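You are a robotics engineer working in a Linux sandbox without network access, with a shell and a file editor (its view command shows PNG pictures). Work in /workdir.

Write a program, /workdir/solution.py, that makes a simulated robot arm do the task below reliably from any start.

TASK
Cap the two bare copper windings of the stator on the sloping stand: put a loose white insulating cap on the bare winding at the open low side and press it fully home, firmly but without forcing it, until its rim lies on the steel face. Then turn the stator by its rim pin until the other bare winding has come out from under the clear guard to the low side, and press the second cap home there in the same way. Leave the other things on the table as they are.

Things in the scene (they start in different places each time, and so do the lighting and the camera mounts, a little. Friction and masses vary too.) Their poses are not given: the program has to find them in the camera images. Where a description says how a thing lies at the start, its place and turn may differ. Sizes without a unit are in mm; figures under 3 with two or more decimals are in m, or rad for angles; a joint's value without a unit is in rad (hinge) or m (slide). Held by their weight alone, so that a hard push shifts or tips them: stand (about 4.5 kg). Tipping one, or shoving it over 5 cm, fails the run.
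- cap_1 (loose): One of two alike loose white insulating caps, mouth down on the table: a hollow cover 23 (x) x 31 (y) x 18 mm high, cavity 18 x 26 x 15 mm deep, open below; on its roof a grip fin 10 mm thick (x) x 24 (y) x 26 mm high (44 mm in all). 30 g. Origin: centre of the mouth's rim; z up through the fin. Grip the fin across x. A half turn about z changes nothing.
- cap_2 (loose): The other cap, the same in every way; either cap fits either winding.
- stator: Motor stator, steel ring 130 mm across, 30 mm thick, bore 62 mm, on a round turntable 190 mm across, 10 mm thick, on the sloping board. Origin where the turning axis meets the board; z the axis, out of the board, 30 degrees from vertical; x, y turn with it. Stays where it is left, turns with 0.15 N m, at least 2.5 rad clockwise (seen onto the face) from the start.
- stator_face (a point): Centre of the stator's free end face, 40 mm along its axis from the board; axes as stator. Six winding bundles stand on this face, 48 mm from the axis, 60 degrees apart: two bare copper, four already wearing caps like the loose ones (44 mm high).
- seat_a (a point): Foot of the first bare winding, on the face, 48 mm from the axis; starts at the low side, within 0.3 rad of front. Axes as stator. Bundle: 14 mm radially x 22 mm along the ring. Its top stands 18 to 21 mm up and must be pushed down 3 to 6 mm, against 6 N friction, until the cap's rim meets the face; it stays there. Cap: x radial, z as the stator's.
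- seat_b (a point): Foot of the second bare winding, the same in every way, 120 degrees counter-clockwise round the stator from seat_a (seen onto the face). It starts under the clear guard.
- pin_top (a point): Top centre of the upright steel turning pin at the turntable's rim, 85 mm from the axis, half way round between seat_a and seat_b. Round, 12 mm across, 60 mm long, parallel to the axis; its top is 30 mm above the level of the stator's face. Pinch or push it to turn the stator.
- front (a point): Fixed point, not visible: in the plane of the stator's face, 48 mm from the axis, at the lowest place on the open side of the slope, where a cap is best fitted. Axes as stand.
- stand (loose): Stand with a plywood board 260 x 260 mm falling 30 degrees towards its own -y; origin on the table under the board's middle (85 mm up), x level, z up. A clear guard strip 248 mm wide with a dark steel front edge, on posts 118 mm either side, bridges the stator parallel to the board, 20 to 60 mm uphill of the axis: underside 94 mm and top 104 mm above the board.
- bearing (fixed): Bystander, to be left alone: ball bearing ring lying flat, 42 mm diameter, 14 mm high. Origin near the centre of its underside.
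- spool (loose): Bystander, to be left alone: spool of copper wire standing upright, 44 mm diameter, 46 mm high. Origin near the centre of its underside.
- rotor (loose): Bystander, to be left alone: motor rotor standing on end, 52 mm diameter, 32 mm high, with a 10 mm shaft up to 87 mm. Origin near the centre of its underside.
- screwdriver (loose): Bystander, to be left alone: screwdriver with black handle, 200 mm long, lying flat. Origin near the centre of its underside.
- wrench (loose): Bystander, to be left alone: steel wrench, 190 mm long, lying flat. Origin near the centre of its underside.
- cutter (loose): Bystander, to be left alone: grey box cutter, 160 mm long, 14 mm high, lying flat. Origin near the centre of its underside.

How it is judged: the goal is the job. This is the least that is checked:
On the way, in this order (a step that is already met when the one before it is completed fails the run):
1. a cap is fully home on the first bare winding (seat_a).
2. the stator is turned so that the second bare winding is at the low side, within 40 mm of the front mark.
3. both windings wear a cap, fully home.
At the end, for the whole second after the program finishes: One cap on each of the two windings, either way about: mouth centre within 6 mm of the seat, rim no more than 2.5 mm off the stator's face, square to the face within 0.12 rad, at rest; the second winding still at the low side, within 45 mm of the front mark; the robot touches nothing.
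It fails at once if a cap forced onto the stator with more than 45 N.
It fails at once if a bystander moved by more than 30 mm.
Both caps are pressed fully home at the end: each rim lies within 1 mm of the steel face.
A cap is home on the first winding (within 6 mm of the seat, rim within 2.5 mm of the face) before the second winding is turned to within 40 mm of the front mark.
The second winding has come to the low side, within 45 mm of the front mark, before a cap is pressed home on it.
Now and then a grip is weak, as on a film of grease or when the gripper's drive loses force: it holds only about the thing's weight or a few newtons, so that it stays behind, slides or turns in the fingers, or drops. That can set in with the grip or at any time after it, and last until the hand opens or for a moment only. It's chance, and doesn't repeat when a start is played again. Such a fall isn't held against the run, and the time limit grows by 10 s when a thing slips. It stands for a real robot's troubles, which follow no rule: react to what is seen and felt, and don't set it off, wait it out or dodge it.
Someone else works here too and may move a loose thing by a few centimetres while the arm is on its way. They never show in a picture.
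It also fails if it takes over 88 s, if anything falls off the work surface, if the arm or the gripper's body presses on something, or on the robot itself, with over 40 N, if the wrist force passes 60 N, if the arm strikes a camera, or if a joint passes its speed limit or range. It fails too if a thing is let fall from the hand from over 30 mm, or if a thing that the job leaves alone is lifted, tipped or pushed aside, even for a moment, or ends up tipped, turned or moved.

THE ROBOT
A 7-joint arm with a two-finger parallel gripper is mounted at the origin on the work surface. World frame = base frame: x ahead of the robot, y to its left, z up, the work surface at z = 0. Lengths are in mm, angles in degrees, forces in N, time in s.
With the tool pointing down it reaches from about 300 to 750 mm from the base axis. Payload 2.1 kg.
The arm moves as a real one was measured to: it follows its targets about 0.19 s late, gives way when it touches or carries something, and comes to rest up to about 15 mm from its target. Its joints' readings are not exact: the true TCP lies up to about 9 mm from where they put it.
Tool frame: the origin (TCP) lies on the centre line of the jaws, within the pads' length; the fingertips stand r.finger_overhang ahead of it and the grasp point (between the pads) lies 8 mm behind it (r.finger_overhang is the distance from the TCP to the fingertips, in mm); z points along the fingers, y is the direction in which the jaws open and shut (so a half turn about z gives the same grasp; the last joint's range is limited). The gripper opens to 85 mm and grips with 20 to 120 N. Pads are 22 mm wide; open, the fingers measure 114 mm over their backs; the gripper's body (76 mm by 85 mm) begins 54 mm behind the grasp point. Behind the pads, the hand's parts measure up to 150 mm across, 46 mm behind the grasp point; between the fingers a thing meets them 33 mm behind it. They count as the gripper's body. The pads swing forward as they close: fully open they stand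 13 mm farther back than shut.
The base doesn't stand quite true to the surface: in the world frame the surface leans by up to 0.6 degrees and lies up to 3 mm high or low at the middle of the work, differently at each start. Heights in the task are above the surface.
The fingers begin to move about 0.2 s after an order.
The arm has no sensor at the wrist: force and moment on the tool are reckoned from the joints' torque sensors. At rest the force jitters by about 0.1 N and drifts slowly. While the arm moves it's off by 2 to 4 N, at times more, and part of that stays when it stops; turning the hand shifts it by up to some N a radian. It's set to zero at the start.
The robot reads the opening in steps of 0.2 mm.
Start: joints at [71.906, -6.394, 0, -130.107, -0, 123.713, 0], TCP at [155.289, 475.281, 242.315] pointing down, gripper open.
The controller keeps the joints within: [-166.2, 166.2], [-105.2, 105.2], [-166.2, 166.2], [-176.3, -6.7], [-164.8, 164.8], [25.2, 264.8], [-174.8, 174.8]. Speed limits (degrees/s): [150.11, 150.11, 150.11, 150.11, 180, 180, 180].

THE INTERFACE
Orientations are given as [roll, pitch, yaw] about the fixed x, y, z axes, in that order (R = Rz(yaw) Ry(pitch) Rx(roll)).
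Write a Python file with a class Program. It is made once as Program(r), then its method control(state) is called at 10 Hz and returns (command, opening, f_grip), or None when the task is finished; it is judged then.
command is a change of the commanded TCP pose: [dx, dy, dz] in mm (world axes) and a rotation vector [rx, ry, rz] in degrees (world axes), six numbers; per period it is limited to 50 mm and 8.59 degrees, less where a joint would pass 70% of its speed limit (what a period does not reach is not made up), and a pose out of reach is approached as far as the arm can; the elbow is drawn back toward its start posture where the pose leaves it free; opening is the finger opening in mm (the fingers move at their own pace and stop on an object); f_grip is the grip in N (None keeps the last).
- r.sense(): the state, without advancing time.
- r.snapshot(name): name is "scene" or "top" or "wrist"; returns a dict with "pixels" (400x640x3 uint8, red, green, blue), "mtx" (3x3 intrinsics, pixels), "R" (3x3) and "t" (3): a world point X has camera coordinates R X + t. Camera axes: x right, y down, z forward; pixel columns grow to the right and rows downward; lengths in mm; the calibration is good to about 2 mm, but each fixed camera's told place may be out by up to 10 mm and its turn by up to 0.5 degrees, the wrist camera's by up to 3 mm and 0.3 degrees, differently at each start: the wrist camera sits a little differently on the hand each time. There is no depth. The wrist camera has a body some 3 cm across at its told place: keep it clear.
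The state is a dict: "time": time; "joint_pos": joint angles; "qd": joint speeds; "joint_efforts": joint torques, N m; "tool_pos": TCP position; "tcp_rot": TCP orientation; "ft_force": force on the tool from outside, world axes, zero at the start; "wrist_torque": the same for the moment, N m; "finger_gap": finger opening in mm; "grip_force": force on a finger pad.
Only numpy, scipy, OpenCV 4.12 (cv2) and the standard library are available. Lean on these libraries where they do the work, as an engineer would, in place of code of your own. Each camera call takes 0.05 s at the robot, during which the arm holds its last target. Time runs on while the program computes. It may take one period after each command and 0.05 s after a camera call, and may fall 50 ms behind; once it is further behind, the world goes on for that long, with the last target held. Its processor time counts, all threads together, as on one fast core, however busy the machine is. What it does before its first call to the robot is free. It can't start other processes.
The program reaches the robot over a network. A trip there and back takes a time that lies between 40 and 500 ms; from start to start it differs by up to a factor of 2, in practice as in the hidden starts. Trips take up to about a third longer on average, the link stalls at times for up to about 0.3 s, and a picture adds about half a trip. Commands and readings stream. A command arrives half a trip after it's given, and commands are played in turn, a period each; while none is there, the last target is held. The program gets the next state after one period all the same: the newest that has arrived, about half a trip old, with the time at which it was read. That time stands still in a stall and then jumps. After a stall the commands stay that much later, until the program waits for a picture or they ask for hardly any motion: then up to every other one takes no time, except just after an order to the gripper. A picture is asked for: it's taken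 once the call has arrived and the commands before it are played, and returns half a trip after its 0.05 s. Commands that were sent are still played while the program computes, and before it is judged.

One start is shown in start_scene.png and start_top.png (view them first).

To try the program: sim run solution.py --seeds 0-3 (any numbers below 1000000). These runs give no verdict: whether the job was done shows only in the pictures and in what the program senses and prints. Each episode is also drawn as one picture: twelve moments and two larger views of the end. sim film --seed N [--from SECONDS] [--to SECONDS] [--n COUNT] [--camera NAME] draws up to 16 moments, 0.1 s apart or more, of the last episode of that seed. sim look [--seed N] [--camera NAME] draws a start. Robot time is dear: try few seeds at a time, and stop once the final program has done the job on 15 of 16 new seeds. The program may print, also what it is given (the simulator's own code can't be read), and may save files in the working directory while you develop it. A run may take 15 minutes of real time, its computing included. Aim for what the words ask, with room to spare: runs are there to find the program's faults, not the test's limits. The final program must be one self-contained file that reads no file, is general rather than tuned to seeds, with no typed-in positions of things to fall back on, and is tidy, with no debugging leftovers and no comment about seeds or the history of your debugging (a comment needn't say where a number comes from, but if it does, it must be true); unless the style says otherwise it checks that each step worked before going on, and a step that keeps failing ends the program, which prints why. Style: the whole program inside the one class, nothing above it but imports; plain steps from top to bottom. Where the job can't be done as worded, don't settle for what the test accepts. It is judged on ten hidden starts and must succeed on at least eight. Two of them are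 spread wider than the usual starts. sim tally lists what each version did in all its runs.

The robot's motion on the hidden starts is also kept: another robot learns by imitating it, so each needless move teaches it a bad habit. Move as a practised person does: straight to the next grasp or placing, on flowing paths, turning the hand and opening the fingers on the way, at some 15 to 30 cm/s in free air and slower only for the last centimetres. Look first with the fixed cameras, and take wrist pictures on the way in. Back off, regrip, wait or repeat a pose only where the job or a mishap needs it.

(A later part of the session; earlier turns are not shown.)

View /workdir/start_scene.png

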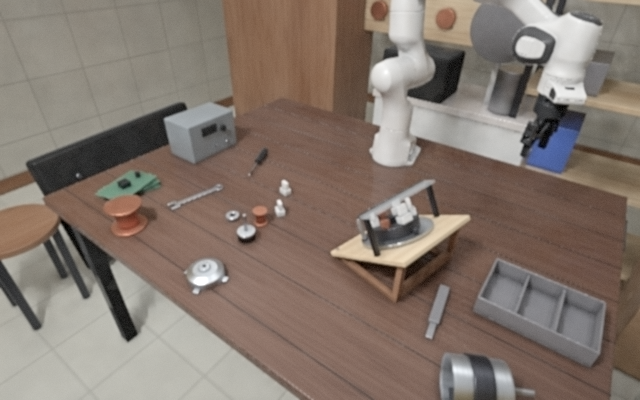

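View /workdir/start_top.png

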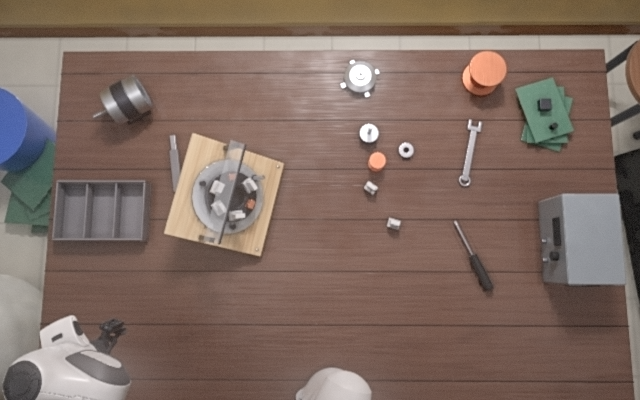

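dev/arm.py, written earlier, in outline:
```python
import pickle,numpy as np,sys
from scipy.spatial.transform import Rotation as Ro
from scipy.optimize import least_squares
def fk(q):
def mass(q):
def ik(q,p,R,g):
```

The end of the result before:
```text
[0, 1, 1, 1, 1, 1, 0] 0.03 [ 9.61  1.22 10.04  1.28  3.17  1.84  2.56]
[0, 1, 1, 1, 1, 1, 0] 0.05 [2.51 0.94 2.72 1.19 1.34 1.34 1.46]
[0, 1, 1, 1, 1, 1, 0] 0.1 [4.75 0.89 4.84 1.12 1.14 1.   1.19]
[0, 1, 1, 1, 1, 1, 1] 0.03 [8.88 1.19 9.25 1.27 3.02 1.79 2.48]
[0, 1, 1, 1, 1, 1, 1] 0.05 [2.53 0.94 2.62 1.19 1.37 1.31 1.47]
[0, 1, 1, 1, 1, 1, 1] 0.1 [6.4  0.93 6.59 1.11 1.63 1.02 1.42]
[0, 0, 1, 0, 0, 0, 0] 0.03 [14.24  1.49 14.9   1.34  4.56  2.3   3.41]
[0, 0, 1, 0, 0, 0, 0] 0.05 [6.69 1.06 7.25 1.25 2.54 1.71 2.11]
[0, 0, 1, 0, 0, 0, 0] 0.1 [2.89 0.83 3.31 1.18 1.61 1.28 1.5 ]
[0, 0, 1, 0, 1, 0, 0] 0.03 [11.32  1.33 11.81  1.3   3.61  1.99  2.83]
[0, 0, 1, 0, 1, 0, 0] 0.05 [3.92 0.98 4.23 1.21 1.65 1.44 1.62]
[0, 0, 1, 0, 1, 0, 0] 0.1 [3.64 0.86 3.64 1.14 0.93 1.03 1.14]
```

```bash
cd /workdir; sed -i 's/@(Q0-q) if/@(np.array([0,1,1,1,1,1,0])*(Q0-q)) if/' dev/arm.py; cat > dev/ident.py <<'E'
import sys;sys.path.insert(0,'dev')
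from arm import *
DT=0.01
def load(f,tmax=1e9):
    log=[l for l in pickle.load(open(f,'rb'))[0] if l[0]['time']<tmax]
    t,q,qd=prep(log,0.065)
    qm=np.array([ik(qd[max(0,i-4)],*fk(q[i])[:2],0) for i in range(len(t))])
    return dict(t=t,qd=np.radians(qd),qm=np.radians(qm),J=np.array([fk(a)[2] for a in qm]),M=np.array([mass(a) for a in qm]),q0=np.radians(q[0]))
def unpack(P):
    E=np.exp(P)
    return dict(Kq=E[:,0:7],Dq=E[:,7:14],f=E[:,14:21],Kx=np.repeat(E[:,21:23],3,1),Dx=np.repeat(E[:,23:25],3,1),arm=E[:,25],b=P[:,26:33],delay=P[:,33])
def sim(P,d):
    p=unpack(P);n=len(P);t=d['t'];q=np.tile(d['q0'],(n,1));v=q*0;out=[q.copy()];I=np.eye(7)
    tc=np.r_[t[1:]-0.1,t[-1]]
    tc=np.minimum.accumulate((tc-0.1*np.arange(len(tc)))[::-1])[::-1]+0.1*np.arange(len(tc))
    tk=np.c_[tc,tc+0.0999].ravel();qk=np.stack([np.vstack([d['q0'],d['qd'][:-1]]),d['qd']],1).reshape(-1,7)
    fr=q*0
    for i in range(len(t)-1):
        J=d['J'][i];K=np.einsum('ai,na,aj->nij',J,p['Kx'],J)+p['Kq'][:,:,None]*I;D=np.einsum('ai,na,aj->nij',J,p['Dx'],J)+p['Dq'][:,:,None]*I
        M=d['M'][i]+p['arm'][:,None,None]*I
        m=max(1,int(round((t[i+1]-t[i])/DT)));h=(t[i+1]-t[i])/m
        A=M+h*D;dg=np.einsum('nii->ni',A);Ai=np.linalg.inv(A);di=np.einsum('nii->ni',Ai)
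        T=t[i]+h*np.arange(1,m+1)[:,None]-p['delay'][None]
        QD=np.stack([np.interp(T,tk,qk[:,j]) for j in range(7)],-1)
        for k in range(m):
            rhs=(M@v[...,None])[...,0]+h*((K@(QD[k]-q)[...,None])[...,0]+p['b'])
            v=(Ai@(rhs-h*fr)[...,None])[...,0]
            for it in range(2):
              for j in range(7):
                new=np.clip(fr[:,j]+v[:,j]/di[:,j]/h,-p['f'][:,j],p['f'][:,j]);v-=Ai[:,:,j]*(h*(new-fr[:,j]))[:,None];fr[:,j]=new
            q=q+h*v
        out.append(q.copy())
    e=np.einsum('tai,tni->nta',d['J'],np.array(out)-d['qm'][:,None])
    return e*np.array([1000]*3+[57.3]*3)
P0=np.r_[np.log([40,30,50,25,35,25,10]),np.log([4,6,5,5,3,2,1]),np.log([.7,1,.7,1,.5,.3,.3]),np.log([400,15,37,2,.15]),np.zeros(7),0.1]
if __name__=='__main__':
    ds=[load(f) for f in sys.argv[1:]]
    for d in ds:
        sp=np.linalg.norm(np.einsum('tai,ti->ta',d['J'][:,:3],np.gradient(d['qm'],d['t'],axis=0)),axis=1)*1000
        d['w']=(1/(1+sp/80))[:,None]*np.array([1,1,1,3,3,3])
    def R(P): return np.hstack([(sim(P,d)*d['w']).reshape(len(P),-1) for d in ds]+[(P-P0)*1.0])
    def jac(x):
        r=R(np.vstack([x,x+np.diag(np.r_[np.full(33,0.02),0.003])]));return ((r[1:]-r[0])/np.r_[np.full(33,0.02),0.003][:,None]).T
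    f=least_squares(lambda x:R(x[None])[0],P0,jac,max_nfev=25,verbose=1,loss='soft_l1')
    for k,v in unpack(f.x[None]).items(): print(k,v)
    np.save('data/P.npy',f.x)
    for d in ds:
        e=sim(f.x[None],d)[0];print(np.sqrt((e**2).mean(0)),np.median(np.abs(e),0))
    for i in range(0,len(e),5): print(d['t'][i],e[i])
E
time OMP_NUM_THREADS=1 python3 dev/ident.py data/p1_4203.pkl
```

```text
The maximum number of function evaluations is exceeded.
Function evaluations 25, initial cost 9.6300e+02, final cost 9.3452e+01, first-order optimality 5.39e-02.
Kq [[156.48  34.77 145.6   20.39  51.04  44.94   3.32]]
Dq [[24.73  6.77 20.29  5.22  6.98  5.04  0.49]]
f [[1.36 0.75 0.77 0.56 1.07 1.42 0.12]]
Kx [[216.6  216.6  216.6    7.41   7.41   7.41]]
Dx [[20.14 20.14 20.14  1.1   1.1   1.1 ]]
arm [0.06]
b [[ 1.23  0.5  -0.63 -0.84 -0.18  0.37  0.02]]
delay [0.1]
[1.62 1.03 0.94 0.13 0.17 0.11] [0.52 0.44 0.41 0.08 0.07 0.06]
0.0 [ 0.  0.  0.  0. -0.  0.]
0.5917 [-0.51 -2.15 -1.83 -0.22  0.1  -0.03]
1.0917 [-5.09 -2.19 -2.3  -0.45 -0.24 -0.01]
1.5917 [-4.65  3.61 -0.83 -0.04  0.18  0.13]
2.0917 [-0.86 -2.12 -1.29 -0.05  0.09  0.08]
2.5917 [-1.58 -0.12 -1.45  0.13 -0.04  0.21]
3.2083 [-1.15 -0.27 -1.43  0.26  0.17 -0.13]
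3.825 [-2.26  0.91 -0.33  0.26  0.19  0.01]
4.325 [-1.57  1.78 -0.57 -0.03 -0.03  0.31]
4.825 [-1.37 -1.88 -1.38  0.16  0.    0.26]
5.325 [-0.07 -0.46 -0.65  0.15  0.06 -0.22]
5.9333 [ 0.2  -0.96  0.13 -0.01 -0.03 -0.04]
6.55 [ 0.5  -0.89 -0.04 -0.03 -0.14 -0.02]
7.05 [ 1.78 -0.79 -2.86 -0.13 -0.34  0.05]
7.55 [ 0.13  0.23 -0.21 -0.   -0.02  0.11]
8.05 [ 0.58  0.15 -0.07 -0.   -0.12  0.08]
8.55 [ 0.35  0.3  -0.09  0.04 -0.06  0.04]
9.2083 [ 0.74 -0.07  0.3   0.04 -0.08  0.09]
9.7083 [ 1.98 -0.41 -0.1  -0.03 -0.33  0.09]
10.2 [-0.24 -0.03 -0.05  0.08  0.05  0.06]
10.825 [ 0.54 -0.3   0.41  0.06 -0.03  0.05]
11.325 [ 0.53 -0.37  0.42  0.06 -0.03  0.04]
11.9417 [ 0.33 -0.44  0.32  0.07 -0.02  0.02]
12.4417 [-4.72  0.12 -0.58  0.15  0.28 -0.05]
13.0583 [-0.01 -1.2  -0.2  -0.04 -0.5  -0.07]
13.5583 [ 0.14 -1.   -0.71  0.07 -0.42 -0.18]
14.0583 [ 0.37 -0.83 -0.14 -0.01 -0.18 -0.05]
14.5583 [-0.19  0.5   0.75 -0.16 -0.02  0.23]
15.175 [-0.32  0.31 -0.53 -0.14  0.04  0.06]
15.675 [ 0.07 -0.11 -0.18 -0.1   0.03 -0.01]
16.175 [ 0.28  0.36  0.46 -0.12  0.01 -0.04]
16.675 [ 0.1   0.12 -0.11 -0.1   0.05 -0.05]
17.2917 [ 0.21  0.1   0.29 -0.1   0.01 -0.05]
17.7917 [ 0.25 -1.1   1.58  0.    0.1  -0.05]
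18.2917 [0.25 0.83 0.27 0.11 0.17 0.11]
18.7917 [0.45 0.55 0.41 0.1  0.15 0.09]
19.2917 [-1.32  0.73  1.62  0.04  0.18  0.11]

real	0m12.735s
user	0m12.613s
sys	0m0.077s
```

```bash
cd /workdir; cat > dev/v4.py <<'E'
import pickle,cv2,numpy as np
log,ims=pickle.load(open('data/p1_4203.pkl','rb'))
a=cv2.resize(ims[11]['pixels'][70:310,240:500,::-1],None,fx=5,fy=5,interpolation=cv2.INTER_CUBIC)
b=cv2.resize(ims[7]['pixels'][150:300,295:370,::-1],None,fx=8,fy=8,interpolation=cv2.INTER_CUBIC)
cv2.imwrite('pics/m.png',np.hstack([a,b]))
E
python3 dev/v4.py
```

View /workdir/pics/m.png

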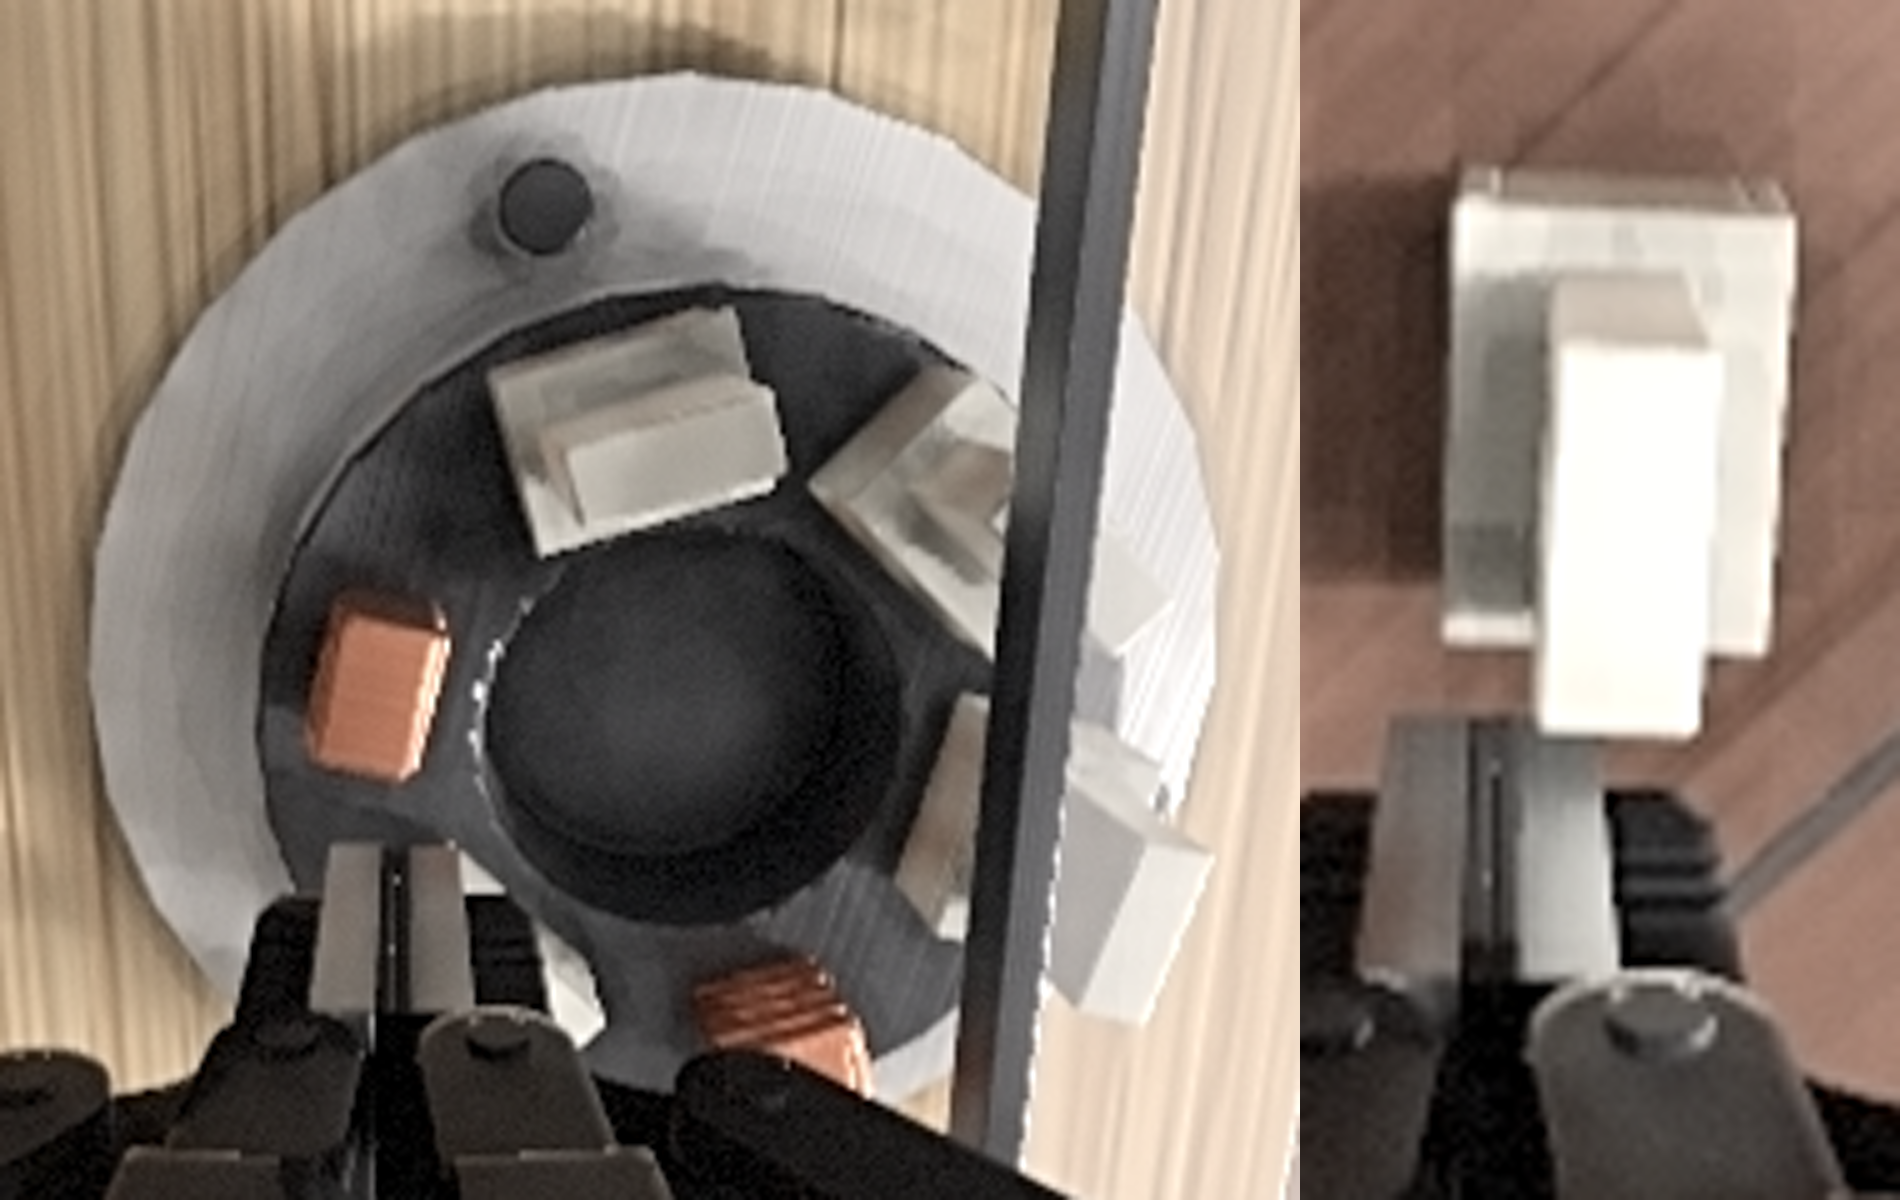

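```bash
cd /workdir; cat > dev/part_vision.py <<'E'
    # ------------------------------------------------------------------ geometry

    @staticmethod
    def pose(xyz=(0, 0, 0), **turns):
        """4x4 pose: turns in degrees about the fixed axes, in the order given, then a shift."""
        T = np.eye(4)
        T[:3, 3] = xyz
        if turns:
            T[:3, :3] = Rotation.from_euler("".join(turns), list(turns.values()), degrees=True).as_matrix()
        return T

    @staticmethod
    def apply(T, points):
        return np.asarray(points, float) @ T[:3, :3].T + T[:3, 3]

    @staticmethod
    def moved(T, twist):
        """T shifted by twist[:3] (mm) and turned by twist[3:] (degrees), in world axes."""
        out = np.eye(4)
        out[:3, :3] = Rotation.from_rotvec(twist[3:], degrees=True).as_matrix() @ T[:3, :3]
        out[:3, 3] = T[:3, 3] + twist[:3]
        return out

    @staticmethod
    def twist(A, B):
        """The shift and turn that take pose A to pose B."""
        return np.r_[B[:3, 3] - A[:3, 3], Rotation.from_matrix(B[:3, :3] @ A[:3, :3].T).as_rotvec(degrees=True)]

    # ------------------------------------------------------------------ shape models
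    # A model is (edge samples: n x [point, direction], blocks that hide what lies behind them).

    def block(self, T, size, z0, z1):
        return T @ self.pose([0, 0, (z0 + z1) / 2]), np.array([size[0], size[1], z1 - z0]) / 2

    @staticmethod
    def line(a, b, step):
        a, b = np.asarray(a, float), np.asarray(b, float)
        length = np.linalg.norm(b - a)
        points = np.linspace(a, b, max(2, int(length / step)) + 2)[1:-1]
        return np.hstack([points, np.tile((b - a) / length, (len(points), 1))])

    @staticmethod
    def circle(radius, z, count, centre=(0, 0)):
        a = np.linspace(0, 2 * np.pi, count, endpoint=False)
        return np.c_[centre[0] + radius * np.cos(a), centre[1] + radius * np.sin(a), 0 * a + z,
                     -np.sin(a), np.cos(a), 0 * a]

    def block_edges(self, block, step):
        T, half = block
        corners = [np.array(c) for c in itertools.product((-1, 1), repeat=3)]
        return np.vstack([self.line(self.apply(T, a * half), self.apply(T, b * half), step)
                          for a, b in itertools.combinations(corners, 2) if (a != b).sum() == 1])

    def cap_model(self, T=np.eye(4), step=2.0):
        blocks = [self.block(T, (23, 31), 0, self.ROOF), self.block(T, (10, 24), self.ROOF, self.CAP_HEIGHT)]
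        edges = np.vstack([self.block_edges(b, step) for b in blocks])
        at_fin_foot = np.abs(self.apply(np.linalg.inv(T), edges[:, :3]) - [0, 0, self.ROOF]) < [6, 13, 0.1]
        return edges[~at_fin_foot.all(1)], blocks

    def seat(self, angle):
        """Frame of the winding at this angle round the stator, in the board's frame."""
        return self.pose(z=angle) @ self.pose([self.SEAT_RADIUS, 0, self.FACE])

    def stand_model(self, angle=None, capped=()):
        """The stand in the board's frame; with seat_a's angle given, also what turns with the stator."""
        corners = [(-130, -130, 0), (130, -130, 0), (130, 130, 0), (-130, 130, 0)]
        edges = [self.line(corners[i - 1], corners[i], 10) for i in range(4)]
        edges += [self.circle(94.5, 10, 100), self.circle(64.6, self.FACE, 70)]
        blocks = [self.block(self.pose([0, 39, 0]), (250, 46), 93, 105)]
        if angle is not None:
            for place in (60, 180, 240, 300) + tuple(capped):
                cap_edges, cap_blocks = self.cap_model(self.seat(angle + place), 4.0)
                edges.append(cap_edges)
                blocks += cap_blocks
            blocks += [self.block(self.seat(angle + place), (14, 22), 0, 18) for place in (0, 120)]
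            blocks.append(self.block(self.pin(angle), (12, 12), -60, 0))
        return np.vstack(edges), blocks

    def pin(self, angle):
        """Frame of the pin's top (x radial) in the board's frame, given seat_a's angle."""
        return self.pose(z=angle + 60) @ self.pose([self.PIN_RADIUS, 0, self.PIN_TOP])

    # ------------------------------------------------------------------ pictures

    def prepare(self, view):
        """Add the camera's pose and a smoothed copy of the picture."""
        view["from_world"] = np.vstack([np.c_[view["R"], view["t"]], [0, 0, 0, 1]])
        view["eye"] = -view["R"].T @ view["t"]
        view["smooth"] = cv2.GaussianBlur(view["pixels"].astype(np.float32), (0, 0), 0.7)
        view.setdefault("clear", np.ones(view["pixels"].shape[:2], np.uint8))
        return view

    def project(self, view, points):
        uvw = self.apply(view["from_world"], points) @ view["mtx"].T
        return uvw[..., :2] / np.maximum(uvw[..., 2:], 1)

    @staticmethod
    def on_plane(view, pixels, T, height):
        """World points where the pixels' rays meet the plane z = height of frame T."""
        rays = np.insert(np.asarray(pixels, float), 2, 1, axis=-1) @ np.linalg.inv(view["mtx"]).T @ view["R"]
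        depth = (height + (T[:3, 3] - view["eye"]) @ T[:3, 2]) / (rays @ T[:3, 2])
        return view["eye"] + rays * depth[..., None]

    def seen_edges(self, view, model, T):
        """Visible edge samples of a model at pose T: model points, pixels, normals in the picture."""
        edges, blocks = model
        uv = self.project(view, self.apply(T, edges[:, :3]))
        along = self.project(view, self.apply(T, edges[:, :3] + edges[:, 3:])) - uv
        length = np.linalg.norm(along, axis=1) + 1e-9
        rows, cols = view["clear"].shape
        u, v = np.clip(uv, 0, [cols - 1, rows - 1]).astype(int).T
        keep = (u > 3) & (u < cols - 4) & (v > 3) & (v < rows - 4) & (view["clear"][v, u] > 0)
        keep &= length > 0.15 * np.median(length)
        eye = self.apply(np.linalg.inv(T), view["eye"])
        for B, half in blocks:
            start = (eye - B[:3, 3]) @ B[:3, :3]
            ray = (edges[:, :3] - eye) @ B[:3, :3] + 1e-9
            a, b = (0.05 - half - start) / ray, (half - 0.05 - start) / ray
            enter, leave = np.minimum(a, b).max(1), np.maximum(a, b).min(1)
            keep &= (enter > leave) | (enter > 1) | (leave < 0)
        return edges[keep, :3], uv[keep], (along[:, ::-1] * [1, -1] / length[:, None])[keep]

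    def search(self, view, options, reach):
        """Of the (model, pose) options, each slid over the picture by up to reach pixels, the one whose
        edges best follow the picture's: returns its index and its pose after the slide."""
        if "grain" not in view:
            gx, gy = (cv2.Sobel(view["smooth"], -1, *d, scale=1 / 8) for d in ((1, 0), (0, 1)))
            xx, yy, xy = (cv2.transform(a * b, np.ones((1, 3))) for a, b in ((gx, gx), (gy, gy), (gx, gy)))
            view["grain"] = [cv2.GaussianBlur(g / (xx + yy + 300) * view["clear"], (0, 0), 1.0)
                             for g in (xx - yy, 2 * xy)]
        slides = np.arange(-reach, reach + 1, 1 if reach < 10 else 2)
        rows, cols = view["clear"].shape
        best = (-np.inf, 0, options[0][1])
        for index, (model, T) in enumerate(options):
            _, uv, n = self.seen_edges(view, model, T)
            u = np.clip(np.rint(uv[:, :1]).astype(int) + slides, 0, cols - 1)[:, None, :]
            v = np.clip(np.rint(uv[:, 1:]).astype(int) + slides, 0, rows - 1)[:, :, None]
            weights = (n[:, 0] ** 2 - n[:, 1] ** 2, 2 * n[:, 0] * n[:, 1])
            score = sum(np.tensordot(w, g[v, u], 1) for w, g in zip(weights, view["grain"])) / (len(uv) + 10)
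            row, col = np.unravel_index(score.argmax(), score.shape)
            if score[row, col] > best[0]:
                scale = self.apply(view["from_world"], T[:3, 3])[2] / view["mtx"][0, 0]
                shift = view["R"].T @ [slides[col], slides[row], 0] * scale
                best = (score[row, col], index, self.pose(shift) @ T)
        return best[1:]

    def fit(self, views, model, T, expected, spread, reaches=(5, 3, 2, 2)):
        """Pull a model's edges onto the pictures' edges, robustly. spread says how far the pose may be
        from the expected one, along and about its own axes. Returns the pose and the share of edges found."""
        stiffness = np.kron(np.eye(2), expected[:3, :3].T) / np.array(spread, float)[:, None]
        share = 0.0
        for reach in reaches:
            slopes, misses, trust = [], [], []
            for view in views:
                points, uv, normals = self.seen_edges(view, model, T)
                if len(points) < 10:
                    return T, 0.0
                steps = np.arange(-reach - 1, reach + 1.1, 0.5)
                across = (uv[:, None] + steps[:, None] * normals[:, None]).astype(np.float32)
                colour = cv2.remap(view["smooth"], across, None, cv2.INTER_LINEAR, borderMode=cv2.BORDER_REPLICATE)
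                edge = np.linalg.norm(colour[:, 2:] - colour[:, :-2], axis=2)
                left, mid, right = edge[:, :-2], edge[:, 1:-1], edge[:, 2:]
                peaks = mid * (mid >= left) * (mid > right)
                at = np.arange(len(uv)), (peaks / (1 + (steps[2:-2] / reach) ** 2)).argmax(1)
                bend = np.maximum(2 * mid - left - right, 1e-3)[at]
                misses.append(steps[2:-2][at[1]] + np.clip(0.25 * (right - left)[at] / bend, -0.25, 0.25))
                trust.append(np.clip((peaks[at] - 5) / 20, 0, 1))
                slopes.append(np.stack([((self.project(view, self.apply(self.moved(T, d), points)) - uv)
                                         * normals).sum(1) * 10 for d in np.eye(6) / 10], 1))
            A, miss, trust = np.vstack(slopes), np.concatenate(misses), np.concatenate(trust)
            pull = stiffness @ self.twist(T, expected)
            change = np.zeros(6)
            for _ in range(5):
                w = np.sqrt(trust) / (1 + ((miss - A @ change) / (0.4 * reach)) ** 2)
                change = np.linalg.lstsq(np.vstack([A * w[:, None], stiffness]), np.r_[miss * w, pull])[0]
            T = self.moved(T, change)
            share = np.mean((np.abs(miss - A @ change) < 0.8) & (trust > 0.1))
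        return T, share
E
cat > dev/tv.py <<'E'
import pickle,cv2,numpy as np,itertools,time,sys
from scipy.spatial.transform import Rotation
np.set_printoptions(precision=2,suppress=True,linewidth=200)
exec("class V:\n    ROOF=18;CAP_HEIGHT=44;SEAT_RADIUS=48;FACE=40;PIN_RADIUS=85;PIN_TOP=70\n"+open('dev/part_vision.py').read())
s=V()
def draw(view,items,c,w=240,h=200,k=3):
    x0,y0=int(np.clip(c[0]-w/2,0,640-w)),int(np.clip(c[1]-h/2,0,400-h))
    im=cv2.resize(view['pixels'][y0:y0+h,x0:x0+w,::-1],None,fx=k,fy=k,interpolation=cv2.INTER_CUBIC)
    for m,T in items:
        for u in s.seen_edges(view,m,T)[1]: cv2.circle(im,tuple(int(a) for a in (u-[x0,y0]+.5)*k),1,(0,255,0),-1)
    return im
log,ims=pickle.load(open('data/p1_4203.pkl','rb'))
for im in ims[1:]:
    im['clear']=np.ones((400,640),np.uint8);cv2.fillPoly(im['clear'],[np.array([[0,370],[200,285],[280,236],[360,236],[440,285],[640,370],[640,400],[0,400]])],0);s.prepare(im)
B0=s.pose([597,90,85],x=30,z=2.2);out=[]
for i in (1,2,9,10,11):
    v=ims[i];t=time.process_time()
    _,B=s.search(v,[(s.stand_model(),B0)],40)
    B,sh=s.fit([v],s.stand_model(),B,B0,[30,30,10,1,1,5],(6,3))
    angs=np.arange(-110,-70,3.)
    k,B=s.search(v,[(s.stand_model(a),B) for a in angs],1)
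    t1=time.process_time()-t
    m=s.stand_model(angs[k]);m=(m[0][100:],m[1])
    B2,sh2=s.fit([v],m,B,B,[30,30,10,1,1,5])
    print(i,B[:3,3],Rotation.from_matrix(B[:3,:3]).as_euler('xyz',degrees=True),sh,angs[k],s.twist(B,B2),sh2,(B2@s.seat(angs[k]))[:3,3],t1,time.process_time()-t)
    if i in(2,11): out.append(draw(v,[(s.stand_model(angs[k]),B2)],(360,170),320,280))
C0=s.pose([410,-115,0],z=45);cm=s.cap_model();o2=[]
for ii in ([3],[4],[5],[6],[8],[3,5],[4,6],[3,6]):
    v=ims[ii[-1]];t=time.process_time()
    _,C=s.search(v,[(cm,C0@s.pose(z=a)) for a in range(0,180,10)],30)
    C,sh=s.fit([ims[i] for i in ii],cm,C,C,[30,30,10,.5,.5,20])
    print(ii,C[:3,3],Rotation.from_matrix(C[:3,:3]).as_euler('xyz',degrees=True),sh,time.process_time()-t)
    if len(o2)<4:o2.append(draw(v,[(cm,C)],s.project(v,C[:3,3])+[0,5],80,80,6))
cv2.imwrite('pics/m.png',np.vstack([np.hstack(out),np.hstack(o2)]))
E
python3 dev/tv.py
```

View /workdir/pics/m.png

```text
1 [597.45  83.93  78.78] [28.92 -0.45  2.72] 0.9777777777777777 -104.0 [-0.06 -0.14 -0.24 -0.51  0.44 -0.34] 0.875 [588.29  23.35  91.54] 0.11205004299999988 0.12603200999999997
2 [597.53  83.95  78.7 ] [28.89 -0.6   2.62] 0.9361702127659575 -104.0 [ 0.   -0.02 -0.39 -0.34  0.44 -0.39] 0.8222222222222222 [588.24  23.49  91.13] 0.07510140799999987 0.08618893399999994
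9 [598.1   85.64  79.29] [29.04 -0.73  2.7 ] 0.9609375 -104.0 [-0.14 -0.22  0.11 -0.46  0.37  0.05] 0.9005524861878453 [589.16  24.89  92.15] 0.08874837800000002 0.10059885299999993
10 [598.11  85.49  78.8 ] [29.1  -0.62  2.75] 0.9402985074626866 -104.0 [-0.11 -0.09 -0.23 -0.55  0.33 -0.32] 0.8829268292682927 [588.88  24.94  91.38] 0.092683807 0.10599625699999993
11 [598.    86.43  79.4 ] [29.21 -0.58  2.84] 0.9519230769230769 -104.0 [-0.02 -0.32  0.6  -0.5   0.04 -0.28] 0.7789473684210526 [588.96  25.58  92.61] 0.07825919999999997 0.09027801599999985
[3] [ 405.85 -104.99   -7.45] [  0.24  -0.05 132.16] 0.6272189349112426 0.03670972199999989
[4] [ 404.97 -103.72   -1.38] [  0.28  -0.1  132.35] 0.5411764705882353 0.03611546100000007
[5] [401.55 -98.97   2.32] [  0.38  -0.11 132.98] 0.4591194968553459 0.035269393999999954
[6] [401.44 -98.51  -4.75] [  0.41   0.01 133.44] 0.34591194968553457 0.02858263399999994
[8] [423.11 -83.83  -0.86] [-0.2   0.05 42.97] 0.8842105263157894 0.03639378300000007
[3, 5] [401.69 -99.29   0.8 ] [  0.31  -0.1  132.92] 0.39634146341463417 0.03309469499999995
[4, 6] [401.25 -98.52  -4.47] [  0.11   0.08 132.93] 0.31097560975609756 0.03114984200000004
[3, 6] [401.6  -98.88  -5.54] [  0.08   0.03 133.28] 0.30275229357798167 0.0317284659999999
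```

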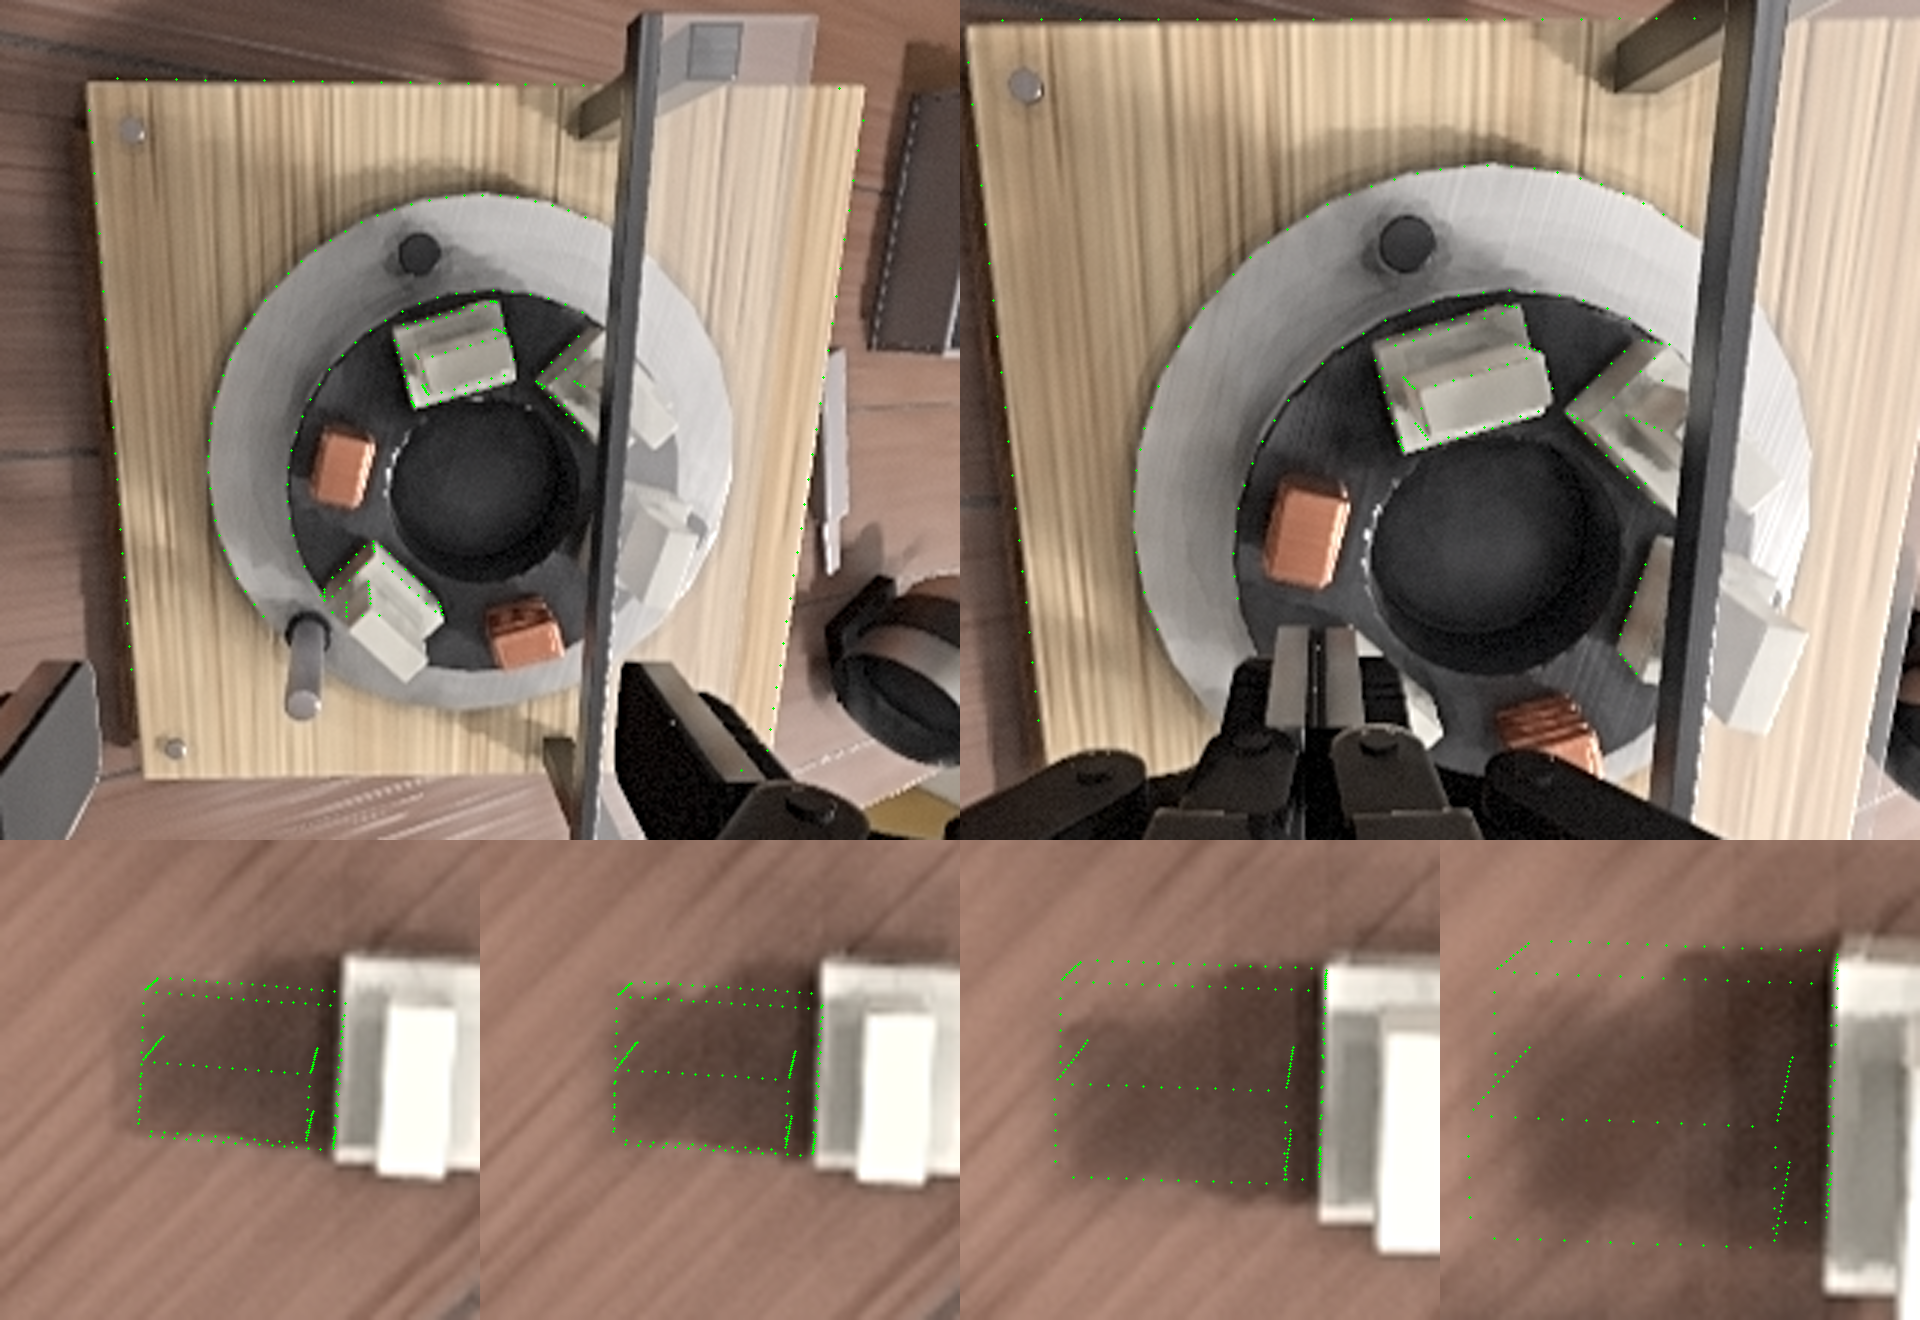

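```bash
cd /workdir; python3 - <<'E'
s=open('dev/part_vision.py').read()
s=s.replace("""        keep &= length > 0.15 * np.median(length)
""","""        # Edges seen end-on are thinned out, so that all count by their length in the picture.
        keep &= length / np.percentile(length, 80) > np.arange(len(uv)) * 0.618 % 1 * 0.8 + 0.1
""")
s=s.replace("corners = [(-130, -130, 0), (130, -130, 0), (130, 130, 0), (-130, 130, 0)]","corners = [(-130, -130, -1), (130, -130, -1), (130, 130, -1), (-130, 130, -1)]")
s=s.replace("""edges best follow the picture's: returns its index and its pose after the slide.""","""edges best follow the picture's: returns its score, its index and its pose after the slide.""").replace("return best[1:]","return best")
s+='''
    def white_patches(self, view):
        """Outlines (pixels) of the patches that are much whiter than the table round them."""
        zoom = min(1.0, view["eye"][2] / view["mtx"][0, 0] / 1.3)
        white = cv2.resize(view["smooth"].min(2), None, fx=zoom, fy=zoom, interpolation=cv2.INTER_AREA)
        excess = white - cv2.medianBlur(white.astype(np.uint8), 31 if zoom == 1 else 75)
        outlines = []
        for level in (25, 45, 65):
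            mask = cv2.morphologyEx(np.uint8(excess > level), cv2.MORPH_OPEN, np.ones((3, 3), np.uint8))
            found = cv2.findContours(mask, cv2.RETR_EXTERNAL, cv2.CHAIN_APPROX_NONE)[0]
            outlines += [(c[:, 0] + 0.5) / zoom - 0.5 for c in found if len(c) > 20]
        return outlines

    def cap_likeness(self, view, T):
        """How well a cap at pose T explains the picture: its outline holds white and is ringed by table."""
        corners = [self.project(view, self.apply(B, half * self.CORNERS)) for B, half in self.cap_model()[1]
                   for B in [T @ B]]
        x, y, w, h = cv2.boundingRect(np.vstack(corners).astype(np.float32))
        pad = max(w, h) // 3
        size = (w + 2 * pad, h + 2 * pad)
        centre = np.array([x - pad, y - pad]) + (np.array(size) - 1) / 2
        patch = cv2.getRectSubPix(view["smooth"], size, tuple(centre))
        shape = np.zeros((size[1] * 2, size[0] * 2), np.uint8)
        for c in corners:
            cv2.fillConvexPoly(shape, cv2.convexHull(np.int32(np.rint((c - [x - pad, y - pad]) * 2 + 0.5))), 255)
        shape = cv2.resize(shape, size, interpolation=cv2.INTER_AREA)
        white = patch[..., 1] - 1.5 * np.abs(patch[..., 0] - patch[..., 1])
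        return np.corrcoef(np.clip(white, *np.percentile(white, [25, 88])).ravel(), shape.ravel())[0, 1]

    def find_caps(self, view, table):
        """Caps standing in view, likeliest first, as (likeness, pose)."""
        model, found = self.cap_model(), []
        for outline in self.white_patches(view):
            (x, y), sides, _ = cv2.minAreaRect(np.float32(self.on_plane(view, outline, np.eye(4), table + 22)[:, :2]))
            if not (17 < min(sides) < 40 and 25 < max(sides) < 52 and 250 < np.hypot(x, y) < 820):
                continue
            if any(np.hypot(*(T[:2, 3] - [x, y])) < 10 for _, T in found):
                continue
            T = self.search(view, [(model, self.pose([x, y, table], z=a)) for a in range(0, 180, 15)], 3)[2]
            found.append((self.cap_likeness(view, T), T))
        return sorted(found, key=lambda f: -f[0])

    def find_stand(self, view):
        """The board's frame and seat_a's angle in it, from the overhead picture."""
        hsv = cv2.cvtColor(view["smooth"].astype(np.uint8), cv2.COLOR_RGB2HSV)
        wood = cv2.morphologyEx(cv2.inRange(hsv, (12, 45, 100), (32, 190, 255)), cv2.MORPH_OPEN, np.ones((3, 3)))
        _, labels, stats, _ = cv2.connectedComponentsWithStats(cv2.dilate(wood, np.ones((15, 15))))
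        model, best = self.stand_model(), (0, None)
        for label in np.flatnonzero(stats[1:, 4] > 1500) + 1:
            pixels = cv2.convexHull(cv2.findNonZero(np.uint8(labels == label) & wood))[:, 0]
            (x, y), sides, turn = cv2.minAreaRect(np.float32(self.on_plane(view, pixels, np.eye(4), 85)[:, :2]))
            if max(sides) < 400 and 250 < np.hypot(x, y) < 900:
                options = [(model, self.pose([x, y, 85], x=30, z=turn + side + a))
                           for side in range(0, 360, 90) for a in (-12, -8, -4, 0, 4, 8, 12)]
                best = max(best, self.search(view, options, 12)[::2], key=lambda b: b[0])
        return best
'''
s=s.replace("corners = [np.array(c) for c in itertools.product((-1, 1), repeat=3)]\n        ","").replace("itertools.combinations(corners, 2)","itertools.combinations(self.CORNERS, 2)")
open('dev/part_vision.py','w').write(s)
t=open('dev/tv.py').read()
t=t[:t.index('log,ims')].replace("PIN_TOP=70","PIN_TOP=70;CORNERS=np.array(list(itertools.product((-1,1),repeat=3)))")
open('dev/vv.py','w').write(t)
E
cat > dev/tv.py <<'E'
exec(open('dev/vv.py').read())
import glob
log,ims=pickle.load(open('data/p1_4203.pkl','rb'))
for im in ims[1:]:
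    im['clear']=np.ones((400,640),np.uint8);cv2.fillPoly(im['clear'],[np.array([[0,370],[200,285],[280,236],[360,236],[440,285],[640,370],[640,400],[0,400]])],0);s.prepare(im)
cm=s.cap_model()
for ii in ([3],[4],[5],[6],[8],[3,5],[4,6],[3,6]):
    v=ims[ii[-1]];t=time.process_time()
    f=s.find_caps(v,0);C=f[0][1];t=time.process_time()-t
    C,sh=s.fit([ims[i] for i in ii],cm,C,C,[30,30,10,.5,.5,20])
    print(ii,np.array([a[0] for a in f]),C[:3,3],Rotation.from_matrix(C[:3,:3]).as_euler('xyz',degrees=True),sh,t)
out=[]
for f in sorted(glob.glob('data/s0_*'),key=lambda f:int(f.split('_')[1])):
    v=s.prepare(pickle.load(open(f,'rb'))['top']);t=time.process_time()
    sc,B=s.find_stand(v);B,sh=s.fit([v],s.stand_model(),B,B,[30,30,5,.5,.5,10],(3,2,2));t1=time.process_time()-t
    c=[a for a in s.find_caps(v,0) if np.abs(s.apply(np.linalg.inv(B),a[1][:3,3])[0])>130 or np.hypot(*(a[1][:2,3]-B[:2,3]))>130]
    print(f,'%.2f %.2f'%(sc,sh),B[:3,3],Rotation.from_matrix(B[:3,:3]).as_euler('xyz',degrees=True),'%.2f %.2f'%(t1,time.process_time()-t),[(round(float(a[0]),2),*map(int,a[1][:2,3])) for a in c[:4]])
    out.append(draw(v,[(s.stand_model(),B)]+[(cm,a[1]) for a in c[:2]],(300,185),330,200,1))
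cv2.imwrite('pics/m.png',np.vstack([np.hstack(out[i:i+5]) for i in range(0,20,5)]))
E
OMP_NUM_THREADS=1 python3 dev/tv.py
```

View /workdir/pics/m.png

```text
[3] [0.94 0.41 0.37 0.35 0.34 0.3  0.28 0.2  0.14 0.03] [422.96 -83.27  -0.6 ] [-0.14  0.08 43.07] 0.8617021276595744 0.08862744499999997
[4] [0.94 0.37 0.36 0.34 0.33 0.32 0.31 0.3  0.28 0.28 0.09 0.02] [423.   -83.16  -0.98] [-0.12  0.07 43.39] 0.8421052631578947 0.09260796799999993
[5] [0.9  0.38] [422.7  -81.8   -1.79] [-0.39  0.05 42.97] 0.8686868686868687 0.03306235700000004
[6] [0.9  0.38 0.24 0.2 ] [422.53 -81.02  -1.82] [-0.57  0.12 43.27] 0.8172043010752689 0.04424450400000002
[8] [0.94 0.62 0.39 0.29 0.29 0.23 0.17 0.08] [423.07 -83.79  -0.44] [-0.19  0.03 42.84] 0.8817204301075269 0.07123511399999993
[3, 5] [0.9  0.38] [423.29 -82.68  -1.87] [ 0.16 -0.11 42.74] 0.6256410256410256 0.028206426000000007
[4, 6] [0.9  0.38 0.24 0.2 ] [422.43 -80.89  -1.26] [-0.6  -0.4  43.24] 0.543010752688172 0.039914677999999926
[3, 6] [0.9  0.38 0.24 0.2 ] [422.48 -80.91  -1.41] [-0.56 -0.4  43.36] 0.532258064516129 0.03932164300000007
data/s0_0_9220.pkl 0.47 0.75 [468.89 293.18  87.65] [29.9   0.29 15.54] 0.04 0.15 [(0.95, 499, -49), (0.9, 679, -182), (0.65, 594, 340), (0.55, 447, -96)]
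data/s0_1_16678.pkl 0.44 0.65 [561.35  76.03  93.67] [ 29.76  -0.09 -17.14] 0.04 0.22 [(0.95, 437, -182), (0.93, 562, -273), (0.68, 56, 811), (0.57, 555, -107)]
data/s0_2_49831.pkl 0.42 0.69 [493.06  74.66  95.56] [ 29.42   0.19 -14.27] 0.04 0.22 [(0.97, 639, -188), (0.95, 559, -213), (0.67, 538, 618), (0.63, 425, 699)]
data/s0_3_4203.pkl 0.36 0.69 [595.27  89.56  95.37] [29.49  0.75  3.18] 0.04 0.22 [(0.96, 433, -105), (0.92, 459, -218), (0.64, 734, 88), (0.63, 515, 526)]
data/s0_4_29674.pkl 0.44 0.78 [542.79 138.58  86.37] [ 29.75  -0.03 -14.89] 0.04 0.20 [(0.95, 459, -144), (0.89, 681, -145), (0.6, 481, -72), (0.58, 820, -79)]
data/s0_5_15921.pkl 0.47 0.76 [569.81 289.13  88.15] [29.77  0.11 -7.74] 0.04 0.20 [(0.96, 445, -164), (0.95, 453, -27), (0.61, 445, -92), (0.51, 383, -567)]
data/s0_6_98460.pkl 0.40 0.76 [515.58 233.49  89.71] [29.89 -0.15 -4.22] 0.07 0.22 [(0.94, 448, -217), (0.92, 689, -133), (0.64, 590, -116), (0.57, 138, -796)]
data/s0_7_23007.pkl 0.48 0.84 [496.92 266.25  90.42] [30.03 -0.28 -9.26] 0.04 0.22 [(0.94, 397, -233), (0.89, 569, -126), (0.67, 555, -194), (0.56, 503, 532)]
data/s0_8_9037.pkl 0.47 0.78 [552.52 104.66  93.91] [29.73 -0.09  9.6 ] 0.04 0.16 [(0.95, 480, -71), (0.94, 516, -158), (0.71, 603, -270), (0.54, 189, 681)]
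data/s0_9_28881.pkl 0.49 0.69 [635.91 113.28  95.03] [29.09  0.12  9.18] 0.03 0.17 [(0.96, 499, -79), (0.96, 566, -197), (0.65, 771, 122), (0.64, 592, -130)]
data/s0_10_69954.pkl 0.43 0.70 [653.58 167.33  92.57] [ 29.89   0.22 -12.43] 0.03 0.16 [(0.94, 506, -187), (0.93, 452, -136), (0.65, 592, -131), (0.63, 792, 153)]
data/s0_11_41970.pkl 0.49 0.76 [560.09 120.24  88.31] [ 29.75  -0.15 -16.08] 0.04 0.22 [(0.95, 684, -133), (0.93, 396, -291), (0.57, 415, -86), (0.51, 733, 205)]
data/s0_12_34131.pkl 0.62 0.81 [630.29 261.83  92.01] [ 29.69  -0.43 -11.18] 0.03 0.17 [(0.9, 687, -27), (0.88, 554, -130), (0.77, 636, -266), (0.55, 191, 696)]
data/s0_13_49329.pkl 0.38 0.76 [551.98 206.33  92.24] [29.59  0.03 -8.44] 0.04 0.19 [(0.96, 549, -234), (0.92, 614, -120), (0.64, 713, 323), (0.56, 478, -81)]
data/s0_14_42854.pkl 0.49 0.89 [507.71 259.25  86.37] [29.76 -0.62 12.46] 0.03 0.15 [(0.91, 509, -308), (0.77, 569, -149), (0.64, 506, 553), (0.63, 506, 632)]
data/s0_15_37928.pkl 0.49 0.77 [513.99 130.62  88.87] [ 30.06   0.02 -15.71] 0.03 0.16 [(0.95, 394, -156), (0.84, 678, -110), (0.56, 177, 707), (0.56, 178, 709)]
data/s0_16_37055.pkl 0.57 0.92 [610.14 117.15  90.29] [29.49 -0.27 -5.39] 0.03 0.15 [(0.95, 583, -86), (0.93, 501, -128), (0.6, 444, -89), (0.52, 774, 229)]
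data/s0_17_12886.pkl 0.37 0.74 [593.91 149.72  92.56] [29.59  0.16 -4.78] 0.04 0.22 [(0.94, 488, -70), (0.93, 566, -51), (0.65, 447, -238), (0.58, 730, 139)]
data/s0_18_32920.pkl 0.50 0.77 [622.73 219.83  89.08] [ 29.9    0.1  -14.33] 0.04 0.17 [(0.96, 437, -131), (0.94, 565, -65), (0.64, 497, -169), (0.53, 186, 695)]
data/s0_19_19239.pkl 0.62 0.93 [578.56 125.66  84.45] [ 29.92  -0.15 -14.8 ] 0.05 0.15 [(0.91, 512, -189), (0.89, 637, -134), (0.77, 658, -274), (0.53, 191, 704)]
```

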